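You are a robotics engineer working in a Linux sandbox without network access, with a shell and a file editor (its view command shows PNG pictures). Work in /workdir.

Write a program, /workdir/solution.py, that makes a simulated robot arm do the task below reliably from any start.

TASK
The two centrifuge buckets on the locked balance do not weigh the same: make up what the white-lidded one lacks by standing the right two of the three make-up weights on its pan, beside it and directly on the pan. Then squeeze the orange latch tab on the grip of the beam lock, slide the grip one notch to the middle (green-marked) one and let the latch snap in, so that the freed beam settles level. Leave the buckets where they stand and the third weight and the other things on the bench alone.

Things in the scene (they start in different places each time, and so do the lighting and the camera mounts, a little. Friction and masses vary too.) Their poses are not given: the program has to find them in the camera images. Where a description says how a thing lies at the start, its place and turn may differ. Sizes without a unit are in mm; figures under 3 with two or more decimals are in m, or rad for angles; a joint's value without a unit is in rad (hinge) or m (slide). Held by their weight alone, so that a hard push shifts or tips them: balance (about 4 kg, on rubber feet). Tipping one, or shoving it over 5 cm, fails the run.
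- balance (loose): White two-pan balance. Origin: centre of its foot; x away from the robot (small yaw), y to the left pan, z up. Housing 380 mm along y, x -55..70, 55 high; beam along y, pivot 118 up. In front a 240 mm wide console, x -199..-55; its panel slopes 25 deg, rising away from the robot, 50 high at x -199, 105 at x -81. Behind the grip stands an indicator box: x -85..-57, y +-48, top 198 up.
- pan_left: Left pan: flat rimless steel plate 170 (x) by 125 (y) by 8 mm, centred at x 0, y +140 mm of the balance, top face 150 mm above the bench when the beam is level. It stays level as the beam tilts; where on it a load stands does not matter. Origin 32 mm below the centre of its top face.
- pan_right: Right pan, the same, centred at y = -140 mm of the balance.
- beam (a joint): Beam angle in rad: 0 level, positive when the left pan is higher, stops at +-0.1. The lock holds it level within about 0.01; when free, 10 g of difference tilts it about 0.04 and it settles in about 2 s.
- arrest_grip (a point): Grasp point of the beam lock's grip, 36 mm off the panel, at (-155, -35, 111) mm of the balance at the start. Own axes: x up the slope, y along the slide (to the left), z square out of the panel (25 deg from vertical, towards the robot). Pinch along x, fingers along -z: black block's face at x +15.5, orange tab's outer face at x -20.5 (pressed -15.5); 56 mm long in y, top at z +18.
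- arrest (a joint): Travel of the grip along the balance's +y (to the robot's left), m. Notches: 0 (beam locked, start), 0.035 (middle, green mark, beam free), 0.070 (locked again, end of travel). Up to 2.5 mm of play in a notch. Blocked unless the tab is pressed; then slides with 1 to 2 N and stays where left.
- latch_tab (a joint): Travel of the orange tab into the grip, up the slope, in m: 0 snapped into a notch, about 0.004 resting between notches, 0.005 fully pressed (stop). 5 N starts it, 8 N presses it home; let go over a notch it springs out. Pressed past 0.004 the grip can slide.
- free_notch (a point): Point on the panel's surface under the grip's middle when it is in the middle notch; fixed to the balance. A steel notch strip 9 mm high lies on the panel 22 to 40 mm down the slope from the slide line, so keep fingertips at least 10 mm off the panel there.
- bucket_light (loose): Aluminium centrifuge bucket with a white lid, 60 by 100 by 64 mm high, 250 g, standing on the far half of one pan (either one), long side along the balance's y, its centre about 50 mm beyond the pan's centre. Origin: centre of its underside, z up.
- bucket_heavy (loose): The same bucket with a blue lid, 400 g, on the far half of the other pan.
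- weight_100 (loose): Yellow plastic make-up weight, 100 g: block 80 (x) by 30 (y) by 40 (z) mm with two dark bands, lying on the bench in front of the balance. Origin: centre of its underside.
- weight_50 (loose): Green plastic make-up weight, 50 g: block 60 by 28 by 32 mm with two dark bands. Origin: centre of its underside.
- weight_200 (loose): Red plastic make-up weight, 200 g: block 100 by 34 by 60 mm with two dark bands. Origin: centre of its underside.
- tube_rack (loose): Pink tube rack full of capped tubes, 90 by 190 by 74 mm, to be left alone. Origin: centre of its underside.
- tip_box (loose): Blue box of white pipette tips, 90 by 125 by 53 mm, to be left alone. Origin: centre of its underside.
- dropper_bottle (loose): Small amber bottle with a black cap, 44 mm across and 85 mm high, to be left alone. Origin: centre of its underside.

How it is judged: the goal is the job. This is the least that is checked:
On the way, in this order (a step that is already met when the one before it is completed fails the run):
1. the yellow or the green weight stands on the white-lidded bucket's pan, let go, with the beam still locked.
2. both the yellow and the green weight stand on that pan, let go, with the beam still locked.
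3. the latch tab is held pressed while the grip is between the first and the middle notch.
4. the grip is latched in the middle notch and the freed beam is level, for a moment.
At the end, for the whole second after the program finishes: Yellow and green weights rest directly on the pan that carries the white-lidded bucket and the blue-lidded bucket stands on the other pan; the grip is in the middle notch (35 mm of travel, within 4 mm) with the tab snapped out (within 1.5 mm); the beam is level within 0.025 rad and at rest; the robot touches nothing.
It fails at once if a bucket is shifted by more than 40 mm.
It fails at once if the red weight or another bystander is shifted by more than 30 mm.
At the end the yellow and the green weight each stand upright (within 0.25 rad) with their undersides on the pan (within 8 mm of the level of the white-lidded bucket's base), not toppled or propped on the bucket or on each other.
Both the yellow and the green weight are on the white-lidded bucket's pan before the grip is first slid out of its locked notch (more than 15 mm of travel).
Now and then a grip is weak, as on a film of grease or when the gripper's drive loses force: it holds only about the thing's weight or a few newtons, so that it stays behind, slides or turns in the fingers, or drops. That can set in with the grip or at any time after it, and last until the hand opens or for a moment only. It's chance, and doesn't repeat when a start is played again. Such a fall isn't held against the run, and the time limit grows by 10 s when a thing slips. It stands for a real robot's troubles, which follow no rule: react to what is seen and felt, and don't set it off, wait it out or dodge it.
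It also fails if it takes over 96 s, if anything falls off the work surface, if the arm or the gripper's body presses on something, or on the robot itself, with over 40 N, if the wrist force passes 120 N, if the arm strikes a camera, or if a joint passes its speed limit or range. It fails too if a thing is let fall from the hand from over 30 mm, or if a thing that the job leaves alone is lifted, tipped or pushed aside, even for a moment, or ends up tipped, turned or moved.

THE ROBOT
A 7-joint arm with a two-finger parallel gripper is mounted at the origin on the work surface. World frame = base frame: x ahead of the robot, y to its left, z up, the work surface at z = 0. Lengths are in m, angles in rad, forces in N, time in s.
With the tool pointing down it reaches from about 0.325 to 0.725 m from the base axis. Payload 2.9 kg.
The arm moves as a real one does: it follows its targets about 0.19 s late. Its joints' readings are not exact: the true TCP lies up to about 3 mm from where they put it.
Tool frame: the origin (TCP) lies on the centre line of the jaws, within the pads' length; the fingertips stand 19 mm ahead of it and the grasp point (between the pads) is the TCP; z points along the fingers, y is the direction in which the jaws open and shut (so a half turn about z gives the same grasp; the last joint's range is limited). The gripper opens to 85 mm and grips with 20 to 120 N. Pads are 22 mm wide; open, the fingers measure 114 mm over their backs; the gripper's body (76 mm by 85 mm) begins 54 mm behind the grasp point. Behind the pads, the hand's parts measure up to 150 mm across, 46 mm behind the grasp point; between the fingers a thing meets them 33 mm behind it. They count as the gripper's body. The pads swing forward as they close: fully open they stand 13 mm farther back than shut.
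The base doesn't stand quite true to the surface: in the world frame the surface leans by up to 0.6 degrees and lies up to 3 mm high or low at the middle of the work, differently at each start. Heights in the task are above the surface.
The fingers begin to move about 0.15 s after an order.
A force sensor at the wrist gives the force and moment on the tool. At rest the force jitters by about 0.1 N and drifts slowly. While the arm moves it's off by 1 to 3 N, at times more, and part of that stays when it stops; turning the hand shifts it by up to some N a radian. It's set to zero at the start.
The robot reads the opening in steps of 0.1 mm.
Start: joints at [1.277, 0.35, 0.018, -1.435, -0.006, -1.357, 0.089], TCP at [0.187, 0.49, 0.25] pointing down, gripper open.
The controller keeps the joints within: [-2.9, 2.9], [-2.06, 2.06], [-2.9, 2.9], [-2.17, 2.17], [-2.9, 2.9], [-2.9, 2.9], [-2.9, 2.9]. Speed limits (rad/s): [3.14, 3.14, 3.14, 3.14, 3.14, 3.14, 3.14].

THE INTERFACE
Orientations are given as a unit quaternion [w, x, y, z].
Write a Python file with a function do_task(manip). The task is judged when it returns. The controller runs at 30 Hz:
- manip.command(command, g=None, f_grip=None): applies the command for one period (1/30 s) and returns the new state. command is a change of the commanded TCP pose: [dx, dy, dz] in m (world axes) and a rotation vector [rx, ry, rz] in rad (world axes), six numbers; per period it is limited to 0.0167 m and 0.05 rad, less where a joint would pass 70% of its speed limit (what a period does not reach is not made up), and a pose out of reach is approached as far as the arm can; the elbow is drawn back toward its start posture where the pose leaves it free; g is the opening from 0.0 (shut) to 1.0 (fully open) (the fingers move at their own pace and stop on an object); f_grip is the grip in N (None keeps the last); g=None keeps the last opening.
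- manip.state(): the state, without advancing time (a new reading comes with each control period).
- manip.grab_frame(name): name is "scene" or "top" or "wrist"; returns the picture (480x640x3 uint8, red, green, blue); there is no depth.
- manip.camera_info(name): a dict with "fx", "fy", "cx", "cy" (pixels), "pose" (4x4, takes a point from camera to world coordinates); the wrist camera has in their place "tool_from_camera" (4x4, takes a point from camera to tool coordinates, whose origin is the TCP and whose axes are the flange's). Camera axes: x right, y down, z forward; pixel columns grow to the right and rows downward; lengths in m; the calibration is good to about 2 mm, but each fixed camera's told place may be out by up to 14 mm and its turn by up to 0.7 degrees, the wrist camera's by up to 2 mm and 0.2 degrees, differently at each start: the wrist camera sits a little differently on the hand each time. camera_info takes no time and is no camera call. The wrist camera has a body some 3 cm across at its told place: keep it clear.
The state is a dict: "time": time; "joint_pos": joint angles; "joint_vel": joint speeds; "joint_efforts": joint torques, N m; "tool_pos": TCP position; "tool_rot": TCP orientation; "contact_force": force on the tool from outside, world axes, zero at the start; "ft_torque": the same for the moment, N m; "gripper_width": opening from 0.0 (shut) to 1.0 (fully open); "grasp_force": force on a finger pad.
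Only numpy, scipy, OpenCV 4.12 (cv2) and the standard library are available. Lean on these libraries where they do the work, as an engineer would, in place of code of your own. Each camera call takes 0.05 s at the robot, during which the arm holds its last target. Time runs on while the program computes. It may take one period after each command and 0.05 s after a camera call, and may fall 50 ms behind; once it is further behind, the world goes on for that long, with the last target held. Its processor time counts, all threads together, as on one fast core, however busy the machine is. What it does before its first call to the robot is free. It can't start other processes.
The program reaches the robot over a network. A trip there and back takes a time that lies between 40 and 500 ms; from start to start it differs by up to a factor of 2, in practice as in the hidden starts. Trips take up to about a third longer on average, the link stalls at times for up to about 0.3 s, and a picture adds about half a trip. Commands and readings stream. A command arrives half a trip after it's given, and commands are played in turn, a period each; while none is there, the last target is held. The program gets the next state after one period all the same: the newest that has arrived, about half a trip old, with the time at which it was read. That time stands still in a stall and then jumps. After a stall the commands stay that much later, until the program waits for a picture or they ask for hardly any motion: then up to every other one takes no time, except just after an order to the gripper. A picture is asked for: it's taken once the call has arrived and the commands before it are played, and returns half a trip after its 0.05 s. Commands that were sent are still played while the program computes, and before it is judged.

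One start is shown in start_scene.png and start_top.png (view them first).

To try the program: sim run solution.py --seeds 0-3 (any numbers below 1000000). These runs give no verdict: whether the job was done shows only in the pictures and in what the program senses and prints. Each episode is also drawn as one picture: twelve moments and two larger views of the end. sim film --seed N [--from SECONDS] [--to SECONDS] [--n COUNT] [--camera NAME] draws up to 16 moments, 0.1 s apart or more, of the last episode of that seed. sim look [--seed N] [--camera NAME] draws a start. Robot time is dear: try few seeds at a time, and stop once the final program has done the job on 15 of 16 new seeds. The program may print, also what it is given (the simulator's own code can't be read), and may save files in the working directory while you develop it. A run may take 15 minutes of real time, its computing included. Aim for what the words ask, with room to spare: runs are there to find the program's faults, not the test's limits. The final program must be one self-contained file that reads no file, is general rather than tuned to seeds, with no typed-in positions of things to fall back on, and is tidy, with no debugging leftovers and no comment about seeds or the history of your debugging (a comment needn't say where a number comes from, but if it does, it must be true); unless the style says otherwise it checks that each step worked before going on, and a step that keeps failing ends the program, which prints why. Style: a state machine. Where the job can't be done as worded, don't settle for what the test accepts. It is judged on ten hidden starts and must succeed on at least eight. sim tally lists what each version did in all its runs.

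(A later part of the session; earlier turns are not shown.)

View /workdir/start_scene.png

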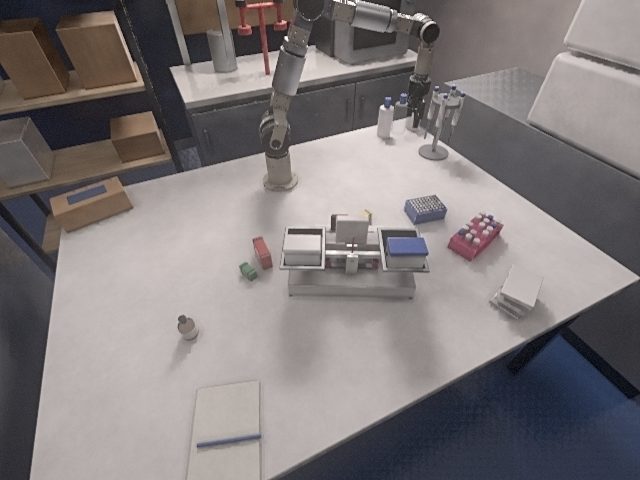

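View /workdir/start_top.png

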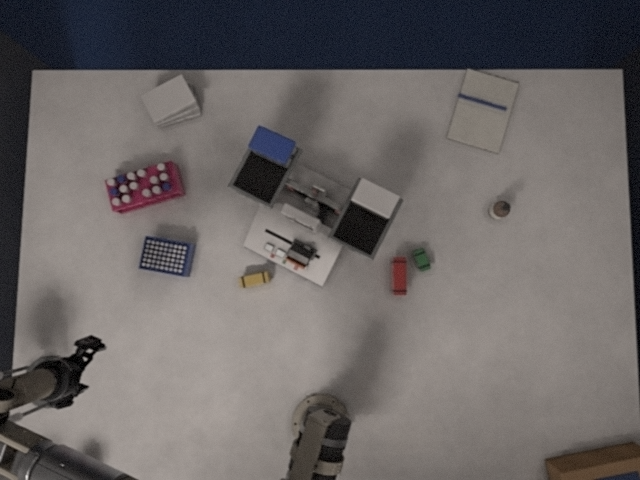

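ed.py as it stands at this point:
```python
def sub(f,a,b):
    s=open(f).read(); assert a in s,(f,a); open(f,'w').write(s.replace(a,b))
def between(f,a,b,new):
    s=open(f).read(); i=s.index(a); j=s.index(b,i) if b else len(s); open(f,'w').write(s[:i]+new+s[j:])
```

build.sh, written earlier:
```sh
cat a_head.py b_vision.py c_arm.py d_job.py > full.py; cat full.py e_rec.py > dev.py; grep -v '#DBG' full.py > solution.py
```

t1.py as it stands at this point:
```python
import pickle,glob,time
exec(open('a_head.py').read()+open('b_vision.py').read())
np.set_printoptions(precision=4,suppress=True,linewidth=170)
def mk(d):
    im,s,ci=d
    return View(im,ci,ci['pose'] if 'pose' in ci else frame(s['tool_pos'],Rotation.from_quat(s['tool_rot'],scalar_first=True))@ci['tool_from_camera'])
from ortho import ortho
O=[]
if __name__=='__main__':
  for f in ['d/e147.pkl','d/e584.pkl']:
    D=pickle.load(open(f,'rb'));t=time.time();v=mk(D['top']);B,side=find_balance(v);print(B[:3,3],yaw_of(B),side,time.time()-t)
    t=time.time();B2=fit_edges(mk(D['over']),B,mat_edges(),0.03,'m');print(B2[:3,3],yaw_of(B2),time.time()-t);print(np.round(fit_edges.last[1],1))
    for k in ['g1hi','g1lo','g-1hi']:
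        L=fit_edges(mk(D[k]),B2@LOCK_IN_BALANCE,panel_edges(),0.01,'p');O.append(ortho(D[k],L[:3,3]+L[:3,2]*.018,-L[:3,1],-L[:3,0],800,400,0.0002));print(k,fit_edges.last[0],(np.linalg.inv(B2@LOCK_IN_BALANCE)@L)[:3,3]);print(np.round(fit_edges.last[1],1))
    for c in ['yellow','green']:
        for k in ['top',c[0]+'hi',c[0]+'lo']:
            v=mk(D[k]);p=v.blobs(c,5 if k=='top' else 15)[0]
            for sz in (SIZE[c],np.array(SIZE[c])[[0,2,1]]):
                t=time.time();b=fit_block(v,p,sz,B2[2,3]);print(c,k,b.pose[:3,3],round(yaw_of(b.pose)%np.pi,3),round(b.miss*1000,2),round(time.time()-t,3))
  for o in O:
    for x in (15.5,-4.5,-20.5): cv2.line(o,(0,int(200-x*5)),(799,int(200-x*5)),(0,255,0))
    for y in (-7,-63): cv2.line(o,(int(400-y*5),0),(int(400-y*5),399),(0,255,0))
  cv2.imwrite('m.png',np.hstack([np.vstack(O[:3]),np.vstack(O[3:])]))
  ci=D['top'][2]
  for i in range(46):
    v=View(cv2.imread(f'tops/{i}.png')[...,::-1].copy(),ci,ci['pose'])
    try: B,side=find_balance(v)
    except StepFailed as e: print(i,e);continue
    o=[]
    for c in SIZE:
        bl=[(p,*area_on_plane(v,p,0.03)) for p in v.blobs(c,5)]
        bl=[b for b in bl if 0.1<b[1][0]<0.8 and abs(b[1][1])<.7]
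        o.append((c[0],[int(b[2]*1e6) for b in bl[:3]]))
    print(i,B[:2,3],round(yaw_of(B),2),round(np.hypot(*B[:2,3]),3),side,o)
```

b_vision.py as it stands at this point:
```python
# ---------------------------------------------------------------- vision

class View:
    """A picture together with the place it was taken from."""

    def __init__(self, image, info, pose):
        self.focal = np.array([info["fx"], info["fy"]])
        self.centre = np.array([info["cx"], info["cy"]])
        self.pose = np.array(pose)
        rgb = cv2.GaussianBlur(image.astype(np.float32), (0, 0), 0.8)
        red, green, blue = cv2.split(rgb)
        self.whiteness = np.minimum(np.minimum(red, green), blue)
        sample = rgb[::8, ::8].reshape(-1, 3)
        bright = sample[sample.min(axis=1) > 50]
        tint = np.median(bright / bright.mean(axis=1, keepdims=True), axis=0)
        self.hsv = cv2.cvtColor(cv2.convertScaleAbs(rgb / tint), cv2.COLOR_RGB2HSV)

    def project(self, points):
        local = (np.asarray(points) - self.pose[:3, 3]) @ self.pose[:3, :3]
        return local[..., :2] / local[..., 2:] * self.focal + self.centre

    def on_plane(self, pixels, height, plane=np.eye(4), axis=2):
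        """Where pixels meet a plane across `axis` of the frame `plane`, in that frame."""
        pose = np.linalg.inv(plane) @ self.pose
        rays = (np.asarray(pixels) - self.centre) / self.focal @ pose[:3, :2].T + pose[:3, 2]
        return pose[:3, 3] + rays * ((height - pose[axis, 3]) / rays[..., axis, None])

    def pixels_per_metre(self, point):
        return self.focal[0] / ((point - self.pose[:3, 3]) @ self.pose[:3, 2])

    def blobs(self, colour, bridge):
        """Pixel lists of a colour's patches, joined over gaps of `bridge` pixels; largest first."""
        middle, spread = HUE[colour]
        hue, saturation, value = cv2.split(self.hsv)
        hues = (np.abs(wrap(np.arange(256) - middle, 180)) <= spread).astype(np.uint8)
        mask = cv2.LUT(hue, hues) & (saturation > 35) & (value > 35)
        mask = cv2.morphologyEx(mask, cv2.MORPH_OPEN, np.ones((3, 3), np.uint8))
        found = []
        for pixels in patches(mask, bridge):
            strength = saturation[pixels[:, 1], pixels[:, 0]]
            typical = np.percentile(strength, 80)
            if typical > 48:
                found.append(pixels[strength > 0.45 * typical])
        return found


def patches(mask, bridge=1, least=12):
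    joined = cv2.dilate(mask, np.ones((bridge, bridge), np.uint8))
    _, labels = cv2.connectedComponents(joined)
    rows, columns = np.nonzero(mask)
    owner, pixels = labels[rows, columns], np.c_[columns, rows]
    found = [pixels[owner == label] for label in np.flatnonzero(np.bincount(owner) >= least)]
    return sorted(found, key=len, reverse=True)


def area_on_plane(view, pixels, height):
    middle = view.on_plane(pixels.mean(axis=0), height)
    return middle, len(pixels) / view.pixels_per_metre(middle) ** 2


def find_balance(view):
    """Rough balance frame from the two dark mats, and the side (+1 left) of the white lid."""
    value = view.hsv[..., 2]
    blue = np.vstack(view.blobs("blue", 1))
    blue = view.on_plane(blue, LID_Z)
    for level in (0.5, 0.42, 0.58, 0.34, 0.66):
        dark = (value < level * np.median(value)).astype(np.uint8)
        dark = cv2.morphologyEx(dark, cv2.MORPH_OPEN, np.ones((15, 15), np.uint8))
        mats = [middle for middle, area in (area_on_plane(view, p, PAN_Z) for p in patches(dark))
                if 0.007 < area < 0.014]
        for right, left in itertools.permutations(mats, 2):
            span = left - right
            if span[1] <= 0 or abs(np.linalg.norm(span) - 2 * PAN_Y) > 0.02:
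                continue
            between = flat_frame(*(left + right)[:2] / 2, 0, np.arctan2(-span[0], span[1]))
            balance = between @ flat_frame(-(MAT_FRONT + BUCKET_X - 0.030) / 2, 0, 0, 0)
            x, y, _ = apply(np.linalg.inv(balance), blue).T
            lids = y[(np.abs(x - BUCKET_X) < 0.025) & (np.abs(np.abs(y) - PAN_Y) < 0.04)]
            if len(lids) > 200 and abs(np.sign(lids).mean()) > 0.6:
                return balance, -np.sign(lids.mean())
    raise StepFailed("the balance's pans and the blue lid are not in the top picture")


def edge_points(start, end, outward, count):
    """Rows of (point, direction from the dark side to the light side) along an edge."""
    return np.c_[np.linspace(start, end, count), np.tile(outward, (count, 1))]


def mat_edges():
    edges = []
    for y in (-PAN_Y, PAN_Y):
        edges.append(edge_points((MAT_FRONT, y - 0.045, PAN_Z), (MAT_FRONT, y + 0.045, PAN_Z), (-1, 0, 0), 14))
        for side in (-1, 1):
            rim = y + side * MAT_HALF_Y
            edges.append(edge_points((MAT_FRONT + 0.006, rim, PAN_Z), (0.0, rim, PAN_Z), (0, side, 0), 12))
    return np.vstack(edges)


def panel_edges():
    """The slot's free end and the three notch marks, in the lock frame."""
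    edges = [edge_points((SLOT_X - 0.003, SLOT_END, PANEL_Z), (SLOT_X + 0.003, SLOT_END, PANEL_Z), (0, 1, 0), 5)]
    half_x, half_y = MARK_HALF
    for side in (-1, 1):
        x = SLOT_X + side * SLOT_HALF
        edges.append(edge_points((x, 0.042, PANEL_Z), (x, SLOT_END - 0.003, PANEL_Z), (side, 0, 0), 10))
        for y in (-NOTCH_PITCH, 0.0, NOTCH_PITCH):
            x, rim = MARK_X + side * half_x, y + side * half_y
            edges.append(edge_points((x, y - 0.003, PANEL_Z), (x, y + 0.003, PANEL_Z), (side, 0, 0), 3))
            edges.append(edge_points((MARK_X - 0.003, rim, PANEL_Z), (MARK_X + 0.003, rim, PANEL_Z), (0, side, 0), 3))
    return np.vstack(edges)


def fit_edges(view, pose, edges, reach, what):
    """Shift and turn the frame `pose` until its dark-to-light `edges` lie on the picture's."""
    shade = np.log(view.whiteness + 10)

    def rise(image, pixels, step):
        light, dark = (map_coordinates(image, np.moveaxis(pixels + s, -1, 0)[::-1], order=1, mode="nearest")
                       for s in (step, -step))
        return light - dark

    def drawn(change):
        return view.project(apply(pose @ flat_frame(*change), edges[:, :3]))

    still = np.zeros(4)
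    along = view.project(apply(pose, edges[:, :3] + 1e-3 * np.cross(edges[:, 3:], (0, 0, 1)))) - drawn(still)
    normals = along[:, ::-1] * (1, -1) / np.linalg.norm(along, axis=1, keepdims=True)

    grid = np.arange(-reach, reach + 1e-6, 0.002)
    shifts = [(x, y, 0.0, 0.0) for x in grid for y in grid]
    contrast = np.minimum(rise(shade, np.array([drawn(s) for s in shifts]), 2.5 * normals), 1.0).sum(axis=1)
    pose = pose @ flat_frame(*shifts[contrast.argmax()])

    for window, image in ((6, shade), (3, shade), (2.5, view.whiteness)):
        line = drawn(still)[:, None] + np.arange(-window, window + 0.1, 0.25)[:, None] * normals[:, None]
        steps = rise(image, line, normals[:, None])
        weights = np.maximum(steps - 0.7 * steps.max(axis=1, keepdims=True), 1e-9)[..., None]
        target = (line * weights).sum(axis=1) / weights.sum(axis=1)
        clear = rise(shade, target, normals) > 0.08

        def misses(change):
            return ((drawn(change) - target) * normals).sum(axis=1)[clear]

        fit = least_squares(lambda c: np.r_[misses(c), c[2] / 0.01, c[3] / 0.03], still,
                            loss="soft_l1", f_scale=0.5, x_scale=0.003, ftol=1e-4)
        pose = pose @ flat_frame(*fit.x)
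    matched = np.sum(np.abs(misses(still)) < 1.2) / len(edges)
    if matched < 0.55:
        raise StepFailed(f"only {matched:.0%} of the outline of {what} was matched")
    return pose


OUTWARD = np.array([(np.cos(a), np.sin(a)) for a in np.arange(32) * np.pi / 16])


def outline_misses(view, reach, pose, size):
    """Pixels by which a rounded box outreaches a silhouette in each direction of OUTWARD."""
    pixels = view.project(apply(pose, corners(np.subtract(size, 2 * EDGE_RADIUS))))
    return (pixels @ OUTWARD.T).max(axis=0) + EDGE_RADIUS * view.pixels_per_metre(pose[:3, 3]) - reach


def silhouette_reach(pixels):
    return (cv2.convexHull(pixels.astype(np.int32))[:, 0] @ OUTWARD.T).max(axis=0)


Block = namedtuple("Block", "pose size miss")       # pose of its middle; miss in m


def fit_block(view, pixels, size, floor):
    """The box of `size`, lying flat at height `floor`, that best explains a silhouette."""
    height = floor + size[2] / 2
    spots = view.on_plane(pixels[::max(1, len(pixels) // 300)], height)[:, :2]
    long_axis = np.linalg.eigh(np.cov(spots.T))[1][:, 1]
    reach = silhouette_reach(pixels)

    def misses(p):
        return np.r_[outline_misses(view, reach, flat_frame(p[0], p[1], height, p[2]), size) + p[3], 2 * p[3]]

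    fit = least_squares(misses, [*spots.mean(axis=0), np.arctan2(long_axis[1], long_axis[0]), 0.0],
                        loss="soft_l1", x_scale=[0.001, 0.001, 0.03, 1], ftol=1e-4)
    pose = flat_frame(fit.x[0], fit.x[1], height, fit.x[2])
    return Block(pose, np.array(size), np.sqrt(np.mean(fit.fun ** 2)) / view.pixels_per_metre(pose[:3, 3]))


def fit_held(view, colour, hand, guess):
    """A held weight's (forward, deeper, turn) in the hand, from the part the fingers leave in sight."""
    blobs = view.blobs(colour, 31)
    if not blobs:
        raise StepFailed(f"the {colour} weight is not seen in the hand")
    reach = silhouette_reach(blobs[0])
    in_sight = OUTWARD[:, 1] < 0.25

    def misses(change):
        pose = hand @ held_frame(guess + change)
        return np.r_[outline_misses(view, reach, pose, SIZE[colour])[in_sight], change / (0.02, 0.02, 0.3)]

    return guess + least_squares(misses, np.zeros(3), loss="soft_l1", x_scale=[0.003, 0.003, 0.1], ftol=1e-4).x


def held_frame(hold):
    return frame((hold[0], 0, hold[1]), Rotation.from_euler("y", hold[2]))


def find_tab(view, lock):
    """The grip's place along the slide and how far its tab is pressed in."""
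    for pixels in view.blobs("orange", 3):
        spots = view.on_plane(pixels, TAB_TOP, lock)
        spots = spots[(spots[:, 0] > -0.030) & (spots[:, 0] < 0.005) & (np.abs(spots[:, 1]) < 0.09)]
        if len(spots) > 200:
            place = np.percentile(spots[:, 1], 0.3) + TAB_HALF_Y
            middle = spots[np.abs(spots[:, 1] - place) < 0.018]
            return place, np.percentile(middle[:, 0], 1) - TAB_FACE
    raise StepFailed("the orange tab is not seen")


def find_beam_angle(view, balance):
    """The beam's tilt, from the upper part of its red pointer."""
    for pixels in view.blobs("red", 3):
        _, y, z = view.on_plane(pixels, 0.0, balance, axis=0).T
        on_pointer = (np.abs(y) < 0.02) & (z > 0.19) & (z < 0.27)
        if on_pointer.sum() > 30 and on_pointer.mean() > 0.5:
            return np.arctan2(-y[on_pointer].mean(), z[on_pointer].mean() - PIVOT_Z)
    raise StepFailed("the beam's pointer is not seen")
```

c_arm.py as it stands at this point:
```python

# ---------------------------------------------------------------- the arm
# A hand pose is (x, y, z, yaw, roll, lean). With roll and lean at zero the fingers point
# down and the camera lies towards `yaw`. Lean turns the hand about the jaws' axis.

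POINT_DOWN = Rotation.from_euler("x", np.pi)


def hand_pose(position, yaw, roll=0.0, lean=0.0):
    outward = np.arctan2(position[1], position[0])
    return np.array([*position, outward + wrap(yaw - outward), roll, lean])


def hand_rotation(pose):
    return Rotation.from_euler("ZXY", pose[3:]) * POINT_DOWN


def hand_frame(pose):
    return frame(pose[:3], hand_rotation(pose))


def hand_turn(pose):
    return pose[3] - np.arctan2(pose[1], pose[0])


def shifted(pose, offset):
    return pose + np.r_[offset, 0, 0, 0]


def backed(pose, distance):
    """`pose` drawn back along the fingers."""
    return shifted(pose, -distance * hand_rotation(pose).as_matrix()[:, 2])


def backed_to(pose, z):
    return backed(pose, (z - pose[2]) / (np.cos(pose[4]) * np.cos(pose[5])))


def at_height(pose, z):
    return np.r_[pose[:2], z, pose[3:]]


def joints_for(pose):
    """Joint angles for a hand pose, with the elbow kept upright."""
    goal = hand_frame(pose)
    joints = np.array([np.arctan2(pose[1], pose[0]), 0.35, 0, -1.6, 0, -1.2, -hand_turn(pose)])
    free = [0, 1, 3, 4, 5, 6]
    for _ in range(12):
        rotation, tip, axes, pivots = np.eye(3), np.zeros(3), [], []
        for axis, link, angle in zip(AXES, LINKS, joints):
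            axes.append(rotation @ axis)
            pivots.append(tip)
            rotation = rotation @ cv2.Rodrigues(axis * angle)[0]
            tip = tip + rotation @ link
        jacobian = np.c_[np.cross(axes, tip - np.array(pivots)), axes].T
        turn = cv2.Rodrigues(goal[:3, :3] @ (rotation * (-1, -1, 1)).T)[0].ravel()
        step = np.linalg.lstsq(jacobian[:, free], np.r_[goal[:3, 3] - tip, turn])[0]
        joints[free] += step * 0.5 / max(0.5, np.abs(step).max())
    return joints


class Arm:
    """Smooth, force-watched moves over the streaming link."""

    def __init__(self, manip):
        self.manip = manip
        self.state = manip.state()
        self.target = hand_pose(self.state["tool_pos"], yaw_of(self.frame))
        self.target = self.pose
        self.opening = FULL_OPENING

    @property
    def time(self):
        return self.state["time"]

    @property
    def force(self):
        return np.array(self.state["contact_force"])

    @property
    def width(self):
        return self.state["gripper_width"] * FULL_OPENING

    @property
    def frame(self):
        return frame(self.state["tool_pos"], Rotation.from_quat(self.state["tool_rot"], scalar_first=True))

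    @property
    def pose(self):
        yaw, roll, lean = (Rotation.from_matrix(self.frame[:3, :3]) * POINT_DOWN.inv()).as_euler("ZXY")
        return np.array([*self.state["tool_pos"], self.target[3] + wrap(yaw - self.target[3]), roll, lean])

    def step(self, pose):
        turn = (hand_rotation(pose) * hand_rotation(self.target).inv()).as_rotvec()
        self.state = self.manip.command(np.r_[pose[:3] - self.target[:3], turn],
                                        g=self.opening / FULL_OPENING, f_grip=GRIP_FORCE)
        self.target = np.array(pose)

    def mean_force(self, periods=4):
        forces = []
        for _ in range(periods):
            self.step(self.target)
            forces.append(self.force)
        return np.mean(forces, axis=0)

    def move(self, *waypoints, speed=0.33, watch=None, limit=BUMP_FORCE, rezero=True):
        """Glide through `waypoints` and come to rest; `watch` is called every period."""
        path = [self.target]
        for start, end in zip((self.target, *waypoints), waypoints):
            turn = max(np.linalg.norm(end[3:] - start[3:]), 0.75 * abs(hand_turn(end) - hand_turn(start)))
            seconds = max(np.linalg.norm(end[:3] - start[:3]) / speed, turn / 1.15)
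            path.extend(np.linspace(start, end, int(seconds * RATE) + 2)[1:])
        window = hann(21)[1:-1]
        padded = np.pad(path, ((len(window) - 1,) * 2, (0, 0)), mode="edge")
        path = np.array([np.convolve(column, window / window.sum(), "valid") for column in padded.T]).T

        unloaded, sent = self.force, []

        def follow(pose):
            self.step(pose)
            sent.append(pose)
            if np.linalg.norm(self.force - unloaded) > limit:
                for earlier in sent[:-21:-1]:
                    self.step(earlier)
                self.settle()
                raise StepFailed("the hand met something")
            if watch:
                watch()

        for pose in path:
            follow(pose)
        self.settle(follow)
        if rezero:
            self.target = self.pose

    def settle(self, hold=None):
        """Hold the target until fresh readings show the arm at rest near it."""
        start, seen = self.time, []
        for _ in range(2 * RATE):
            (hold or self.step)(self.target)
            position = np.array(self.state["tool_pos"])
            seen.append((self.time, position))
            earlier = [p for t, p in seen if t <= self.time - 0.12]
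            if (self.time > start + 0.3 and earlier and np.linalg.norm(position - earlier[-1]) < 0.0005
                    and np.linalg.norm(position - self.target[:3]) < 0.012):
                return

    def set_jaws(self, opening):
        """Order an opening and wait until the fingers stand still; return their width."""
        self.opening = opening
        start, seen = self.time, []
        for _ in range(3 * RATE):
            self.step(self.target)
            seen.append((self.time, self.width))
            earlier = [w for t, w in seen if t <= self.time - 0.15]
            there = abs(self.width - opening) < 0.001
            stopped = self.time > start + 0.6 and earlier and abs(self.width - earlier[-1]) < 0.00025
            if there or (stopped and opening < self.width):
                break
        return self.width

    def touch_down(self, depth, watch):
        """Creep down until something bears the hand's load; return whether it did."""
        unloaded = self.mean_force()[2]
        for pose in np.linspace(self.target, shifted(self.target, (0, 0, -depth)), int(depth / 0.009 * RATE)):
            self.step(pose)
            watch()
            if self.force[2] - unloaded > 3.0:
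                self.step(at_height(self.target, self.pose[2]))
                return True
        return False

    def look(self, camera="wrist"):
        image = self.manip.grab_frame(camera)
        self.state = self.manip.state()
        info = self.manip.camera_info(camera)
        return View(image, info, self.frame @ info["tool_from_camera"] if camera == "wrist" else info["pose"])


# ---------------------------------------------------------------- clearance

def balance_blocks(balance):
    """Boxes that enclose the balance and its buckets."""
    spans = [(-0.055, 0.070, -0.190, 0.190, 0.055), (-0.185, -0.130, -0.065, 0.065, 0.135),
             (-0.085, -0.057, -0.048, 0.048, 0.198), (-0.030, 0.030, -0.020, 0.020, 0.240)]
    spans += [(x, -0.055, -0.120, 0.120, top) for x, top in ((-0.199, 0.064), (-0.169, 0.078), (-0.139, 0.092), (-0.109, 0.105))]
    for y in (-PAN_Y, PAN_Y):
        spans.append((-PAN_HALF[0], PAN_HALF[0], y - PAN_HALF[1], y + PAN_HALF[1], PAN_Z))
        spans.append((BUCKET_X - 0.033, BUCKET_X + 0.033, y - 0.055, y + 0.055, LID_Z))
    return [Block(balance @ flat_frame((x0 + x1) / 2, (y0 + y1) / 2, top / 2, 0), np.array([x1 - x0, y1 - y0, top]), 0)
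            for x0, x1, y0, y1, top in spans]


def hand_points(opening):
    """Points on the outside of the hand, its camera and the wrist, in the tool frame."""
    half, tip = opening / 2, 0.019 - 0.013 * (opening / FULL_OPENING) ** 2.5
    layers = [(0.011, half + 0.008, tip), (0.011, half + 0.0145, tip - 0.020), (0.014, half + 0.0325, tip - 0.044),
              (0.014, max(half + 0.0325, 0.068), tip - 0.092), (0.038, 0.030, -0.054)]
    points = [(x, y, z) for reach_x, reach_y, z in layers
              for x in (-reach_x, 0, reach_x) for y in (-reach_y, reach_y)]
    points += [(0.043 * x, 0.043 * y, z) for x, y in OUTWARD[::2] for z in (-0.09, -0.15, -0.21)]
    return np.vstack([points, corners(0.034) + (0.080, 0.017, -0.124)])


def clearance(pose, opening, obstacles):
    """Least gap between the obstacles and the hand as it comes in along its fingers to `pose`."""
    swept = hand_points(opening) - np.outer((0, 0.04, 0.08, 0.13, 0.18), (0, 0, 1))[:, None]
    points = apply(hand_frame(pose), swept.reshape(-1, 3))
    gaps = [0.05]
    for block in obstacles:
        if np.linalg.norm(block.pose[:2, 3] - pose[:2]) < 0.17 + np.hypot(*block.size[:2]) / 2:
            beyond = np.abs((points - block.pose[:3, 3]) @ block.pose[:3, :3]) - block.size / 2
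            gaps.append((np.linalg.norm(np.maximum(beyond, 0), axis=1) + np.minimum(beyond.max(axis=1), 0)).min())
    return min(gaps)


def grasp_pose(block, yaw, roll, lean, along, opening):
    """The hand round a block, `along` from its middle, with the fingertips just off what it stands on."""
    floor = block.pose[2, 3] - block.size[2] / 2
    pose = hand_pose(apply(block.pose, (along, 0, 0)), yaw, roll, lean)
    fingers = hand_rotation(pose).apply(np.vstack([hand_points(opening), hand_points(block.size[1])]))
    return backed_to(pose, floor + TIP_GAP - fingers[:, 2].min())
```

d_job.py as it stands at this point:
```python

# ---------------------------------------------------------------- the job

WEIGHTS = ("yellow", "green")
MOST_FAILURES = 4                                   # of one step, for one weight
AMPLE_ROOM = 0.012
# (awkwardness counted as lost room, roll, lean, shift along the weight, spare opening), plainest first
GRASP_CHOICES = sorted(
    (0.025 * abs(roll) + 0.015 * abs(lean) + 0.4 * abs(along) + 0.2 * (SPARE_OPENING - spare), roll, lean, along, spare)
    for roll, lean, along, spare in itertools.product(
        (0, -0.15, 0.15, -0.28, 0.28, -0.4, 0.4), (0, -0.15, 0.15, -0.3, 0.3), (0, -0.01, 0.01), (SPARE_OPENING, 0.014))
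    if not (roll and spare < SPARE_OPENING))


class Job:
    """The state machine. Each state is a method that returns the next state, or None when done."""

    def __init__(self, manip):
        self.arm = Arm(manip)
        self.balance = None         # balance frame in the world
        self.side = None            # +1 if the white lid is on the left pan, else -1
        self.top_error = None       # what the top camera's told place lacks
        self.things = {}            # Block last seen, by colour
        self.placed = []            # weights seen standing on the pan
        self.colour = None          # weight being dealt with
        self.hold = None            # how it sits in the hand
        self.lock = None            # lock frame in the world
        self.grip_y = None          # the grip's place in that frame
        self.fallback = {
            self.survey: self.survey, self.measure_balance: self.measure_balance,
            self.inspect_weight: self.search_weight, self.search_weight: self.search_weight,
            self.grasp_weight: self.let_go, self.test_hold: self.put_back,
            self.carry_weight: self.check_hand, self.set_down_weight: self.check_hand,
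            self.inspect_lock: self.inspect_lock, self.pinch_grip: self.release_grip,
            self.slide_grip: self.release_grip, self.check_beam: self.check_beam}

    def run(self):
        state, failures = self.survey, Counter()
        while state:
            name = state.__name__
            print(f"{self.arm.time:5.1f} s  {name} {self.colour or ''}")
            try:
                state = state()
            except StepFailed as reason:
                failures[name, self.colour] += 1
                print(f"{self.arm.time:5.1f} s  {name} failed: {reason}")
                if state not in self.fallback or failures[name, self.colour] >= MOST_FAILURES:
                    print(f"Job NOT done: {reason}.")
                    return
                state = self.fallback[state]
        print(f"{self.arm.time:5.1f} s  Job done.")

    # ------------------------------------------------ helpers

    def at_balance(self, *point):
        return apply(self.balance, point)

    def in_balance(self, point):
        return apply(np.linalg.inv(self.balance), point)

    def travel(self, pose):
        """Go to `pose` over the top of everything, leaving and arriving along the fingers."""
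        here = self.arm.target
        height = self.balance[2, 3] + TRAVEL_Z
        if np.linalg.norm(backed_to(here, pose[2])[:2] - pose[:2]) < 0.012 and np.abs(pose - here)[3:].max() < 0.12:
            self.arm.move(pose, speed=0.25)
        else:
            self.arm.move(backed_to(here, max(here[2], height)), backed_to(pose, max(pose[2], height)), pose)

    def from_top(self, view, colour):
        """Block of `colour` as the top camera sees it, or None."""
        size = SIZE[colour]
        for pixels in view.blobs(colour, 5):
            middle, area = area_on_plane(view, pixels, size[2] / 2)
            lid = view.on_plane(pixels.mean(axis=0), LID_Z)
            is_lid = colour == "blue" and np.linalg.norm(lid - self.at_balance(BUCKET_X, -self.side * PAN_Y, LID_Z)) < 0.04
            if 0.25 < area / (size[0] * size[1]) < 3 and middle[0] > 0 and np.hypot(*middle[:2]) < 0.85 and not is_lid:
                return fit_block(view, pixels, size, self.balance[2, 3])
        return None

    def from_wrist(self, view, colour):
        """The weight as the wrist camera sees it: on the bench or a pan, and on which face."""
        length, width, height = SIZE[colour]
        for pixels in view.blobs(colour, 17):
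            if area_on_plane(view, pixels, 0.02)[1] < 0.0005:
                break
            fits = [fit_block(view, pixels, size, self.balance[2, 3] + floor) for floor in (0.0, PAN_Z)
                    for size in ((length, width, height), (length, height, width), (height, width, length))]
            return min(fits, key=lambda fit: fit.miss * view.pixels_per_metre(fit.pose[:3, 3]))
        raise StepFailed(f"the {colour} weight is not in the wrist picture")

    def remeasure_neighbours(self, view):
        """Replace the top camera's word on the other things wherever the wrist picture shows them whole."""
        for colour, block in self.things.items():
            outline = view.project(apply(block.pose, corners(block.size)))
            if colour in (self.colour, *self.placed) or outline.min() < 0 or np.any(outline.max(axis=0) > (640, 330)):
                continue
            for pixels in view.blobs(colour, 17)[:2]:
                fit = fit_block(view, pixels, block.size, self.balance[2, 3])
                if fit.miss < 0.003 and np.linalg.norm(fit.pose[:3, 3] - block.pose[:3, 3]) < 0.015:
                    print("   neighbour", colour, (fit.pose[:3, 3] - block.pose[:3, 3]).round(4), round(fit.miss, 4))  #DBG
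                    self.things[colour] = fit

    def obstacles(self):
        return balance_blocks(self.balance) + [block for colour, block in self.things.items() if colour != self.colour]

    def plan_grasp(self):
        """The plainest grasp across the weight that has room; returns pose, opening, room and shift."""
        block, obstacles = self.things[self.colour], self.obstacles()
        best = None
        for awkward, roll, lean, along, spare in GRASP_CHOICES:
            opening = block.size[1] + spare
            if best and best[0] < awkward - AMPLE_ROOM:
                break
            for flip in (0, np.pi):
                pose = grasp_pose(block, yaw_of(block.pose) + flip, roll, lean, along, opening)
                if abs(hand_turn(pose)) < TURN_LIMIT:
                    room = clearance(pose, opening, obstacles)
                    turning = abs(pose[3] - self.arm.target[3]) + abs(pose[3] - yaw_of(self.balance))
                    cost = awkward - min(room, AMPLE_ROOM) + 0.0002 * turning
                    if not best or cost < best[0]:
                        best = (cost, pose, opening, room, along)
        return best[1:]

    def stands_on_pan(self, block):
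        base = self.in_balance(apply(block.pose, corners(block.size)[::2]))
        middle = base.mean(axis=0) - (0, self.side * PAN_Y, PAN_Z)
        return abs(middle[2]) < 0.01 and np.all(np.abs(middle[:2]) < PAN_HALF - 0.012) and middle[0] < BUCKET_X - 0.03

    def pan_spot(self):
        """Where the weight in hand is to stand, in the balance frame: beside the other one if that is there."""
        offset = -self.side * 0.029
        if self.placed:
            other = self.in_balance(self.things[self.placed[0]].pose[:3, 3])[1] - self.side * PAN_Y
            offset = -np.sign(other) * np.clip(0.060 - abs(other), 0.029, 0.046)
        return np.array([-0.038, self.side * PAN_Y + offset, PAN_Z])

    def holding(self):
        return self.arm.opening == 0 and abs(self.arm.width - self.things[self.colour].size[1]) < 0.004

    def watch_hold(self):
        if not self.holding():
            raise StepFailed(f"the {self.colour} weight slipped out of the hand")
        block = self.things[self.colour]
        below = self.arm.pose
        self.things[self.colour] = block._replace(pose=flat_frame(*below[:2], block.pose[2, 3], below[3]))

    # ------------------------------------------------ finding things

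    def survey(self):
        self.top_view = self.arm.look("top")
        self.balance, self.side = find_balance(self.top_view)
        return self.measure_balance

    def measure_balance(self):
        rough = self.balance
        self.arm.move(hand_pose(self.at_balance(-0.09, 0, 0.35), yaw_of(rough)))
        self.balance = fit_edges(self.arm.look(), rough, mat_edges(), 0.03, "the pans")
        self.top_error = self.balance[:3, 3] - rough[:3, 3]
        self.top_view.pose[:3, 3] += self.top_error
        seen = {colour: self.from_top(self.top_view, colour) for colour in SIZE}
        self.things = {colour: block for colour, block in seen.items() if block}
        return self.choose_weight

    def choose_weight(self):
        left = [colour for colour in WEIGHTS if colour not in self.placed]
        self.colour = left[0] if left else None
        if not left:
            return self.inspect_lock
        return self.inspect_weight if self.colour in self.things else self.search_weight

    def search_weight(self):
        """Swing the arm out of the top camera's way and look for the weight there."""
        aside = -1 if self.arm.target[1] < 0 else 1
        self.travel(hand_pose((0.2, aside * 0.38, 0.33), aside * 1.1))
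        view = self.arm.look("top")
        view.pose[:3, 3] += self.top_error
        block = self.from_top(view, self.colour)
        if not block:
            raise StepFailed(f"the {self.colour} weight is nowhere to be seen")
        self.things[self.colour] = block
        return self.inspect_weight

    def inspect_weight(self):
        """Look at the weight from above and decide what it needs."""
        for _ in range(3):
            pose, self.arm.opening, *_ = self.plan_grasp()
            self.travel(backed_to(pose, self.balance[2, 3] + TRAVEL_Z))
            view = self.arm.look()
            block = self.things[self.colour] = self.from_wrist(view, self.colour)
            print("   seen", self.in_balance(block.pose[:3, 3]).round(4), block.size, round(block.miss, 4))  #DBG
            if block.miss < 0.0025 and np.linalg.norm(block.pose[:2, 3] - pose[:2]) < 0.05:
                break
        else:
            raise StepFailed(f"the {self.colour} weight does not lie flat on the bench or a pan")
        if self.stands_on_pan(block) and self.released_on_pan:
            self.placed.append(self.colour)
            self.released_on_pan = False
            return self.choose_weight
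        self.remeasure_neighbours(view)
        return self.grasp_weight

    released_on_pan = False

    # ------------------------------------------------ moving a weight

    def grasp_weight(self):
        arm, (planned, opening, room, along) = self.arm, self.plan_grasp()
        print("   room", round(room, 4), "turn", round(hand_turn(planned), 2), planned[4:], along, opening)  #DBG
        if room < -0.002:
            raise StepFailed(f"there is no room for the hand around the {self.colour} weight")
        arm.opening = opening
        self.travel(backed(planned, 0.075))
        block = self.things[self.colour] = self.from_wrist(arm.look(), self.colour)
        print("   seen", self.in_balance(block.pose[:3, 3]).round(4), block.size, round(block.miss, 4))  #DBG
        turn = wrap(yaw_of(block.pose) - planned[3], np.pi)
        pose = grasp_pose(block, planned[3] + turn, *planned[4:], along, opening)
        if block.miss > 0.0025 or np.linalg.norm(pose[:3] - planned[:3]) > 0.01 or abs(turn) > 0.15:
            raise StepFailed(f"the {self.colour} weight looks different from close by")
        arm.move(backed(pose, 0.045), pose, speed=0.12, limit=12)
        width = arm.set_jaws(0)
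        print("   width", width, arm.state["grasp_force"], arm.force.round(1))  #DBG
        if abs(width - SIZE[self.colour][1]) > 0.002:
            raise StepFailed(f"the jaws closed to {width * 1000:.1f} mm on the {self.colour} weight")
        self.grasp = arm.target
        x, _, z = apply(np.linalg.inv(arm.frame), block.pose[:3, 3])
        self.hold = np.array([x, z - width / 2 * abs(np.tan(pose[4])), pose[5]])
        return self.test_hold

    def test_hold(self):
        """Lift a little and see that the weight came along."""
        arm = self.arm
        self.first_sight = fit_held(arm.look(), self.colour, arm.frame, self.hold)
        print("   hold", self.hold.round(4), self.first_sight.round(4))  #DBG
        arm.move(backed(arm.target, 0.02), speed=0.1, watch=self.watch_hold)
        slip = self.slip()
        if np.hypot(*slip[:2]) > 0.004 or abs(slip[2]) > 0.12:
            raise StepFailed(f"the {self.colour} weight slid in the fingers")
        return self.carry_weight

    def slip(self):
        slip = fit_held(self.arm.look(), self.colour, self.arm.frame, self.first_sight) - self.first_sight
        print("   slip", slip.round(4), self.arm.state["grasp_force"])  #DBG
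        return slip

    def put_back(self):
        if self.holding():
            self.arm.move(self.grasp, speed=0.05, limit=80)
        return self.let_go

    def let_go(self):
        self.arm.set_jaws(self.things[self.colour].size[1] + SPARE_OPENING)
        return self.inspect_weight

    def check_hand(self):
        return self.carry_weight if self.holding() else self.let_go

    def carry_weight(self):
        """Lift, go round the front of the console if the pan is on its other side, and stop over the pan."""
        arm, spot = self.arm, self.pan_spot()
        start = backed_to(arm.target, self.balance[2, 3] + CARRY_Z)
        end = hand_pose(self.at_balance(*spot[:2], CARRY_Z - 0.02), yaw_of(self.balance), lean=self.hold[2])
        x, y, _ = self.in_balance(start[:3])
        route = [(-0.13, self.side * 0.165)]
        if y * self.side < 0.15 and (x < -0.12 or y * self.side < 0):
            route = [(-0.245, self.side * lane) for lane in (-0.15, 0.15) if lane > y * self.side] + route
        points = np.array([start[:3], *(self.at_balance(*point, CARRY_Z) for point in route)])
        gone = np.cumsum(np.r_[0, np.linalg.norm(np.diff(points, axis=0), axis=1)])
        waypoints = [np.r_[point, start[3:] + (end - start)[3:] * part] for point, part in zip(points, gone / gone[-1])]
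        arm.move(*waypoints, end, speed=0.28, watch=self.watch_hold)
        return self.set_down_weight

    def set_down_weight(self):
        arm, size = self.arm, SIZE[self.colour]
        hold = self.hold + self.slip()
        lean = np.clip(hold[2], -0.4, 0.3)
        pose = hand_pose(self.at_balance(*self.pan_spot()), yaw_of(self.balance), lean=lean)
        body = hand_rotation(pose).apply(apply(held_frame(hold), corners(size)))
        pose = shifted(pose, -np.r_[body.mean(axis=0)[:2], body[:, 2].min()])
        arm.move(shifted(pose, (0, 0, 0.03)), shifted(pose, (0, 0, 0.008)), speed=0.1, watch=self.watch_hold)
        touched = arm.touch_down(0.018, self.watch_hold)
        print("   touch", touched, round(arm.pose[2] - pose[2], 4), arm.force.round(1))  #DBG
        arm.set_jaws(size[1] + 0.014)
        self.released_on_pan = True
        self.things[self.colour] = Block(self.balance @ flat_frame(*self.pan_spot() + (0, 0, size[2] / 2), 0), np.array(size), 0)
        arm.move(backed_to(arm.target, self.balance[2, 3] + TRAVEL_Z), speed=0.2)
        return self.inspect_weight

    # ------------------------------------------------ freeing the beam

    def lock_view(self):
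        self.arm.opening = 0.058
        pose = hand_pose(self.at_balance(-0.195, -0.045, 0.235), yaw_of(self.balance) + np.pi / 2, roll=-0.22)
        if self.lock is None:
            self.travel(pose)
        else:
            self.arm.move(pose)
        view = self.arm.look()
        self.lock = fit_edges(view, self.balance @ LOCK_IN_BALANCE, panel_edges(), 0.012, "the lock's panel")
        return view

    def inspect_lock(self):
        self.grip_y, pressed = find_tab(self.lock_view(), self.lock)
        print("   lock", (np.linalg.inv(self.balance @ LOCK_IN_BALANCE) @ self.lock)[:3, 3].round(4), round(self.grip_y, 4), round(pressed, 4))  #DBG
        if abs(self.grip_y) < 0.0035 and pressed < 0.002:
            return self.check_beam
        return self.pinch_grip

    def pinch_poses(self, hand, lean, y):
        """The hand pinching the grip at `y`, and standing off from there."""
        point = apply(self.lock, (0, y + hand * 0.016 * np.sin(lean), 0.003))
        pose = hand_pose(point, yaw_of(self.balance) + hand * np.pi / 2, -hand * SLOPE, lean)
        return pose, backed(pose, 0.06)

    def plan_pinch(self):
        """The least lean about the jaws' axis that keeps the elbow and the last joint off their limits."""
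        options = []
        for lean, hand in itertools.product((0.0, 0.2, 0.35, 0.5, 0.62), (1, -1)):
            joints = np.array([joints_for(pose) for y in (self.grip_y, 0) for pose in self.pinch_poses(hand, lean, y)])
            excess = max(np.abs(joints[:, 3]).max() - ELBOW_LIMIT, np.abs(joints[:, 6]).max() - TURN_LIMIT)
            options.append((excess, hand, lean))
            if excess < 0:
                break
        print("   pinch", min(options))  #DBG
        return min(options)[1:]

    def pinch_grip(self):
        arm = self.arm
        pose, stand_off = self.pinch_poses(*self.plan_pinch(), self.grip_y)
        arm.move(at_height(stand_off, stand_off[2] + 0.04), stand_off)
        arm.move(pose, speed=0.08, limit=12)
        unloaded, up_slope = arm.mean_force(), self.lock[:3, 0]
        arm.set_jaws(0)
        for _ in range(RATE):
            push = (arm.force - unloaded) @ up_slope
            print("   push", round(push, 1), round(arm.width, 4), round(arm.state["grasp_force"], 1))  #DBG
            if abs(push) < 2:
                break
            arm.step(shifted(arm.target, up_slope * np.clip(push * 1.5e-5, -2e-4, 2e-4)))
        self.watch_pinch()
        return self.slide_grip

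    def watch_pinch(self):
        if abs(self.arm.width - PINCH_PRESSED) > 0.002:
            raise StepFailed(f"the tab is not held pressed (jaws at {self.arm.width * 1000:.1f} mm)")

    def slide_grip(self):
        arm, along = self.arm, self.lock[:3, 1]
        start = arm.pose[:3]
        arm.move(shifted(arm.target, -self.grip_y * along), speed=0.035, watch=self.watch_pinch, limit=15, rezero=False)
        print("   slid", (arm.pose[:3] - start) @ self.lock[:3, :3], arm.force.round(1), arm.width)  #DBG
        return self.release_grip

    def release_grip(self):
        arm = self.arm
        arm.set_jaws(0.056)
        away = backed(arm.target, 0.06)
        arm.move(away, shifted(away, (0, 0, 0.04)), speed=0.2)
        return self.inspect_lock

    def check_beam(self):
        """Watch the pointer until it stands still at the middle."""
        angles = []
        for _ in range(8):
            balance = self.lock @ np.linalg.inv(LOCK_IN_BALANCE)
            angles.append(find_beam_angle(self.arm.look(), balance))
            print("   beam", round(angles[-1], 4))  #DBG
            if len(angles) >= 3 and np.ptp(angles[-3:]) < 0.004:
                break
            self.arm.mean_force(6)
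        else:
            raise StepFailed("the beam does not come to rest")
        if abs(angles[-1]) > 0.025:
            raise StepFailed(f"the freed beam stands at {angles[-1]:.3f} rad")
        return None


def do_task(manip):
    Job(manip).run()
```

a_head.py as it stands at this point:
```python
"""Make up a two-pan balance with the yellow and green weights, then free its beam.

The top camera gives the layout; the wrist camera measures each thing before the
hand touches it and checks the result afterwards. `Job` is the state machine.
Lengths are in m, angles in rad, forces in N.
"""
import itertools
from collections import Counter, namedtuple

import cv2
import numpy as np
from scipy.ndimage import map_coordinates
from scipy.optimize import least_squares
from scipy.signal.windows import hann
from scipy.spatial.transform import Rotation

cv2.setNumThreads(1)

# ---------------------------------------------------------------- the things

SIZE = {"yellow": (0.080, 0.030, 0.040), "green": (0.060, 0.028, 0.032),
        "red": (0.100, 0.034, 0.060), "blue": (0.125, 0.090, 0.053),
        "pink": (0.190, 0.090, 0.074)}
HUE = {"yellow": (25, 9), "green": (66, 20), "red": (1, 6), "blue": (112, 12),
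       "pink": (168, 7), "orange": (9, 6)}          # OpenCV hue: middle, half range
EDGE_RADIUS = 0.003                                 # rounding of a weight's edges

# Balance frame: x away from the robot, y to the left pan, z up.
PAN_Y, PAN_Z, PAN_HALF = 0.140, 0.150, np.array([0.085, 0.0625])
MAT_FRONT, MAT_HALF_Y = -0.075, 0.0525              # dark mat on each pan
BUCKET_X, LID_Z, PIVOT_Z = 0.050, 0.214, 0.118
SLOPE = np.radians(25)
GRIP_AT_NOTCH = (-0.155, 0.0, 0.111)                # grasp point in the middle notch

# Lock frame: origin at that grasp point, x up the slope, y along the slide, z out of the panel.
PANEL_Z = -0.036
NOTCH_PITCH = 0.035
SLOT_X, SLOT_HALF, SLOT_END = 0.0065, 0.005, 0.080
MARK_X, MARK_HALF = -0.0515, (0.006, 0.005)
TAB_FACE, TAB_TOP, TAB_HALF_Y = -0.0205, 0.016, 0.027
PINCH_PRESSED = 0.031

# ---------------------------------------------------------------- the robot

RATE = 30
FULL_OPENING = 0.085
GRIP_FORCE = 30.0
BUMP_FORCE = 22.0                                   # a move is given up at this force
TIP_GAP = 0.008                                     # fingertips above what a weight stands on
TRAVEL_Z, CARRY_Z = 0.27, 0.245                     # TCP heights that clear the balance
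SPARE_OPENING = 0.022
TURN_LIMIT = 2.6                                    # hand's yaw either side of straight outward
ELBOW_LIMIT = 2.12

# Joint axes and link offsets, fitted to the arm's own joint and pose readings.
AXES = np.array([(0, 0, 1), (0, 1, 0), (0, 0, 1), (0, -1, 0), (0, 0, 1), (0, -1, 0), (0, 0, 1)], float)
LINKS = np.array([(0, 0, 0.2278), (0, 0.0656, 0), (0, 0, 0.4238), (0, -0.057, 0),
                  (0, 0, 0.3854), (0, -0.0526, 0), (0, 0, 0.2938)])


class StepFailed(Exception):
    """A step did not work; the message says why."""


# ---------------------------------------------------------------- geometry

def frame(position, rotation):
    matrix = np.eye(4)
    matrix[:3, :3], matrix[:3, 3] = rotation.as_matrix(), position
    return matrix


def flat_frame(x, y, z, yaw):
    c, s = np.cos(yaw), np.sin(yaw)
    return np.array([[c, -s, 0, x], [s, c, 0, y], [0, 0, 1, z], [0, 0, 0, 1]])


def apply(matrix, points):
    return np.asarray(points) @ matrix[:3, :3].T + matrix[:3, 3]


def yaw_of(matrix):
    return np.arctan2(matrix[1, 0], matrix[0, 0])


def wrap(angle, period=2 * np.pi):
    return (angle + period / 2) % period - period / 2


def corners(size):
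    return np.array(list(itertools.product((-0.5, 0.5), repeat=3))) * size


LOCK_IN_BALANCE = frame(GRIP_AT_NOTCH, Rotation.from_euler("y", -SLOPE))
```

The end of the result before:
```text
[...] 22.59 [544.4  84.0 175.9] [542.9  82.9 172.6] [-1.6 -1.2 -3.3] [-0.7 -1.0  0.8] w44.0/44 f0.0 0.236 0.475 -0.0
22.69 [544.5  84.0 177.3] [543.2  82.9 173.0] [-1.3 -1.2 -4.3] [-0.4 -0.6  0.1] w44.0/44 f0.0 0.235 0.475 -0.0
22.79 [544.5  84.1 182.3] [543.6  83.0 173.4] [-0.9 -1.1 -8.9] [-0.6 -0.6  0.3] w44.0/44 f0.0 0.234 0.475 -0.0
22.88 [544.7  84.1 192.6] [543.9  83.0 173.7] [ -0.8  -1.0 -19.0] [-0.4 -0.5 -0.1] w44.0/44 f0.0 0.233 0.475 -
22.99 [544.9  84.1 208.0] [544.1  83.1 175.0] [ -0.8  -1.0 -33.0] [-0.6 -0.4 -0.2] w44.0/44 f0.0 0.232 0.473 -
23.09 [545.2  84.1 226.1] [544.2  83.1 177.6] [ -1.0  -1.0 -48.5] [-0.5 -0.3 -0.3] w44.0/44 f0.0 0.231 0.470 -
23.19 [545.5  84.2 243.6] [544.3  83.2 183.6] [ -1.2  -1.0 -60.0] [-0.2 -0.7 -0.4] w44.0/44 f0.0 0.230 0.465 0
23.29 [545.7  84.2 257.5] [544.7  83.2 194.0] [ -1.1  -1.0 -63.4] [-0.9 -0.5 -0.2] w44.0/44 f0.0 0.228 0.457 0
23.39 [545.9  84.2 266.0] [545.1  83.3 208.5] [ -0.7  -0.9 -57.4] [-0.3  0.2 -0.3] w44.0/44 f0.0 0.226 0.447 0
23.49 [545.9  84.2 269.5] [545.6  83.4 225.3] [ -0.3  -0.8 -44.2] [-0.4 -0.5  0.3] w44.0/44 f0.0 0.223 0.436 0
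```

```bash
cd /workdir; python3 - <<'E'
from ed import *
between('b_vision.py','def fit_held','def find_tab','''def held_outline(view, colour):
    """Mask of the weight between the fingers."""
    mask = np.zeros(view.whiteness.shape, bool)
    for pixels in view.blobs(colour, 31)[:1]:
        mask[pixels[:, 1], pixels[:, 0]] = True
    return mask


''')
between('c_arm.py','    def touch_down','    def look','''    def touch_down(self, depth, watch):
        """Creep down until something bears the hand's load; return whether it did."""
        unloaded = self.force[2]
        for pose in np.linspace(self.target, shifted(self.target, (0, 0, -depth)), int(depth / 0.014 * RATE)):
            self.step(pose)
            watch()
            if self.force[2] - unloaded > 3.0:
                self.step(at_height(self.target, self.pose[2] + 0.001))
                return True
        return False

    def push_along(self, direction, distance, watch):
        """Move a held slider by `distance`, steering by the readings: under load the arm trails its target."""
        direction, distance = direction * np.sign(distance), abs(distance)
        start, unloaded = self.pose[:3], self.force
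        for _ in range(8 * RATE):
            left = distance - (self.pose[:3] - start) @ direction
            if left < 0.001:
                break
            if abs((self.force - unloaded) @ direction) > 12:
                break
            lead = (self.target - self.pose)[:3] @ direction
            speed = np.clip(1.4 * left, 0.006, 0.028) if lead < 0.028 else 0.0
            self.step(shifted(self.target, direction * speed / RATE))
            watch()
        self.relax(direction)

    def relax(self, direction):
        """Take back the target's lead along `direction`, so that the hand stays put when it lets go."""
        lead = (self.target - self.pose)[:3] @ direction
        for pose in np.linspace(self.target, shifted(self.target, -lead * direction), 6):
            self.step(pose)
        self.settle()

''')
between('c_arm.py','    def mean_force','    def move','''    def wait(self, seconds):
        for _ in range(round(seconds * RATE)):
            self.step(self.target)

''')
sub('c_arm.py',', rezero=True','')
sub('c_arm.py','''        if rezero:
            self.target = self.pose''','''        self.target = self.pose''')
sub('d_job.py','self.arm.mean_force(6)','self.arm.wait(0.2)')
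between('d_job.py','        x, _, z = apply(np.linalg.inv(arm.frame)','    def put_back','''        return self.test_hold

    def test_hold(self):
        """Lift a little and see that the weight came along."""
        self.outline = held_outline(self.arm.look(), self.colour)
        self.arm.move(backed(self.grasp, 0.025), speed=0.12, watch=self.watch_hold)
        if self.has_slid():
            raise StepFailed(f"the {self.colour} weight slid in the fingers")
        return self.carry_weight

    def has_slid(self):
        now = held_outline(self.arm.look(), self.colour)
        print("   slid?", round((now ^ self.outline).sum() / (now | self.outline).sum(), 3), self.arm.state["grasp_force"])  #DBG
        return (now ^ self.outline).sum() > 0.15 * (now | self.outline).sum()

''')
sub('d_job.py','''        self.grasp = arm.target
''','''        self.grasp = arm.target
        x, _, z = apply(np.linalg.inv(arm.frame), block.pose[:3, 3])
        self.hold = frame((x, 0, z - width / 2 * abs(np.tan(pose[4]))), Rotation.from_euler("y", pose[5]))
''')
sub('d_job.py','lean=self.hold[2]','lean=self.grasp[5]')
between('d_job.py','        hold = self.hold + self.slip()','        print("   touch"','''        pose = hand_pose(self.at_balance(*self.pan_spot()), yaw_of(self.balance), lean=self.grasp[5])
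        body = hand_rotation(pose).apply(apply(self.hold, corners(size)))
        pose = shifted(pose, -np.r_[body.mean(axis=0)[:2], body[:, 2].min()])
        margin = 0.032 if self.has_slid() else 0.006
        arm.move(shifted(pose, (0, 0, 0.035)), shifted(pose, (0, 0, margin)), speed=0.12, watch=self.watch_hold)
        touched = arm.touch_down(margin + 0.014, self.watch_hold)
''')
between('d_job.py','        unloaded, up_slope','        self.watch_pinch()','''        arm.set_jaws(0)
        print("   pinch", arm.width, arm.force.round(1), (arm.pose - pose)[:3] @ self.lock[:3, :3])  #DBG
''')
sub('d_job.py','''        arm.move(shifted(arm.target, -self.grip_y * along), speed=0.035, watch=self.watch_pinch, limit=15, rezero=False)
''','''        arm.push_along(along, -self.grip_y, self.watch_pinch)
''')
sub('a_head.py','PINCH_PRESSED = 0.031','PINCH_PRESSED = 0.0305')
E
sh build.sh; cat > t4.py <<'E'
import pickle,sys
exec(open('full.py').read())
def mk(d):
    im,s,ci=d
    return View(im,ci,ci['pose'] if 'pose' in ci else frame(s['tool_pos'],Rotation.from_quat(s['tool_rot'],scalar_first=True))@ci['tool_from_camera'])
if __name__=='__main__':
  L,P=pickle.load(open('d/r455356.pkl','rb'));V=[mk(p) for p in P]
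  for c,ix in (('yellow',(4,5,6)),('green',(10,11,12))):
    m=[held_outline(V[i],c) for i in ix];print([(m[0]^x).sum()/(m[0]|x).sum() for x in m])
  B=fit_edges(V[1],find_balance(V[0])[0],mat_edges(),.03,'')
  for i in (14,15,16):
    Lk=fit_edges(V[i],B@LOCK_IN_BALANCE,panel_edges(),.012,'');b=Lk@np.linalg.inv(LOCK_IN_BALANCE);print(find_beam_angle(V[i],b),find_beam_angle(V[i],B),[(V[i].on_plane(p,0,b,0).min(0),V[i].on_plane(p,0,b,0).max(0)) for p in V[i].blobs('red',3)][:2])
E
python3 t4.py; sim run dev.py --seeds 4
```

```text
[np.float64(0.0), np.float64(0.009542912715779237), np.float64(0.06271817547125902)]
[np.float64(0.0), np.float64(0.01682282793867121), np.float64(0.09823476613144509)]
seed 4: ran (31.72 s, 1.24 s of it while the program computed)
  peaks (forces smoothed over 0.04 s; joint_speed as a share of its limit): {'wrist_N': 8.94, 'joint_speed': 0.28}
  printed:
      0.0 s  survey 
      0.1 s  measure_balance 
      3.6 s  choose_weight 
      3.6 s  inspect_weight yellow
       seen [-0.0472 -0.2452  0.02  ] [0.08 0.03 0.04] 0.0005
      7.3 s  grasp_weight yellow
       room 0.0057 turn 0.05 [0.4 0. ] 0 0.052
       seen [-0.0466 -0.2456  0.02  ] [0.08 0.03 0.04] 0.0003
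       width 0.037324355971896955 28.64628359209746 [0.1 0.6 9. ]
     12.1 s  grasp_weight failed: the jaws closed to 37.3 mm on the yellow weight
     12.1 s  let_go yellow
     12.4 s  inspect_weight yellow
       seen [-0.0467 -0.2464  0.02  ] [0.08 0.03 0.04] 0.0005
     14.8 s  grasp_weight yellow
       room 0.0068 turn 0.05 [0.4 0. ] 0 0.052
       seen [-0.0461 -0.2454  0.02  ] [0.08 0.03 0.04] 0.0002
       width 0.03707552693208431 28.558630587067455 [0.3 0.3 7.4]
     19.7 s  grasp_weight failed: the jaws closed to 37.1 mm on the yellow weight
     19.7 s  let_go yellow
     20.0 s  inspect_weight yellow
       seen [-0.0465 -0.2406  0.02  ] [0.08 0.03 0.04] 0.0005
     22.5 s  grasp_weight yellow
       room 0.0012 turn 0.04 [0.4 0. ] 0 0.052
       seen [-0.046  -0.2396  0.02  ] [0.08 0.03 0.04] 0.0002
       width 0.03707552693208431 28.741024194750935 [0.2 0.2 7.9]
     27.5 s  grasp_weight failed: the jaws closed to 37.1 mm on the yellow weight
     27.5 s  let_go yellow
     27.8 s  inspect_weight yellow
       seen [-0.0468 -0.2356  0.02  ] [0.08 0.03 0.04] 0.0005
     30.3 s  grasp_weight yellow
       room -0.0035 turn 0.06 [0.4 0. ] 0 0.052
     30.3 s  grasp_weight failed: there is no room for the hand around the yellow weight
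    Job NOT done: there is no room for the hand around the yellow weight.
    saved 455356
seed 4 drawn, picture: /workdir/pics/film_7_4.png
1 run
Traceback (most recent call last):
  File "/workdir/t4.py", line 12, in <module>
    Lk=fit_edges(V[i],B@LOCK_IN_BALANCE,panel_edges(),.012,'');b=Lk@np.linalg.inv(LOCK_IN_BALANCE);print(find_beam_angle(V[i],b),find_beam_angle(V[i],B),[(V[i].on_plane(p,0,b,0).min(0),V[i].on_plane(p,0,b,0).max(0)) for p in V[i].blobs('red',3)][:2])
                                                                                                         ~~~~~~~~~~~~~~~^^^^^^^^
  File "<string>", line 307, in find_beam_angle
StepFailed: the beam's pointer is not seen
```

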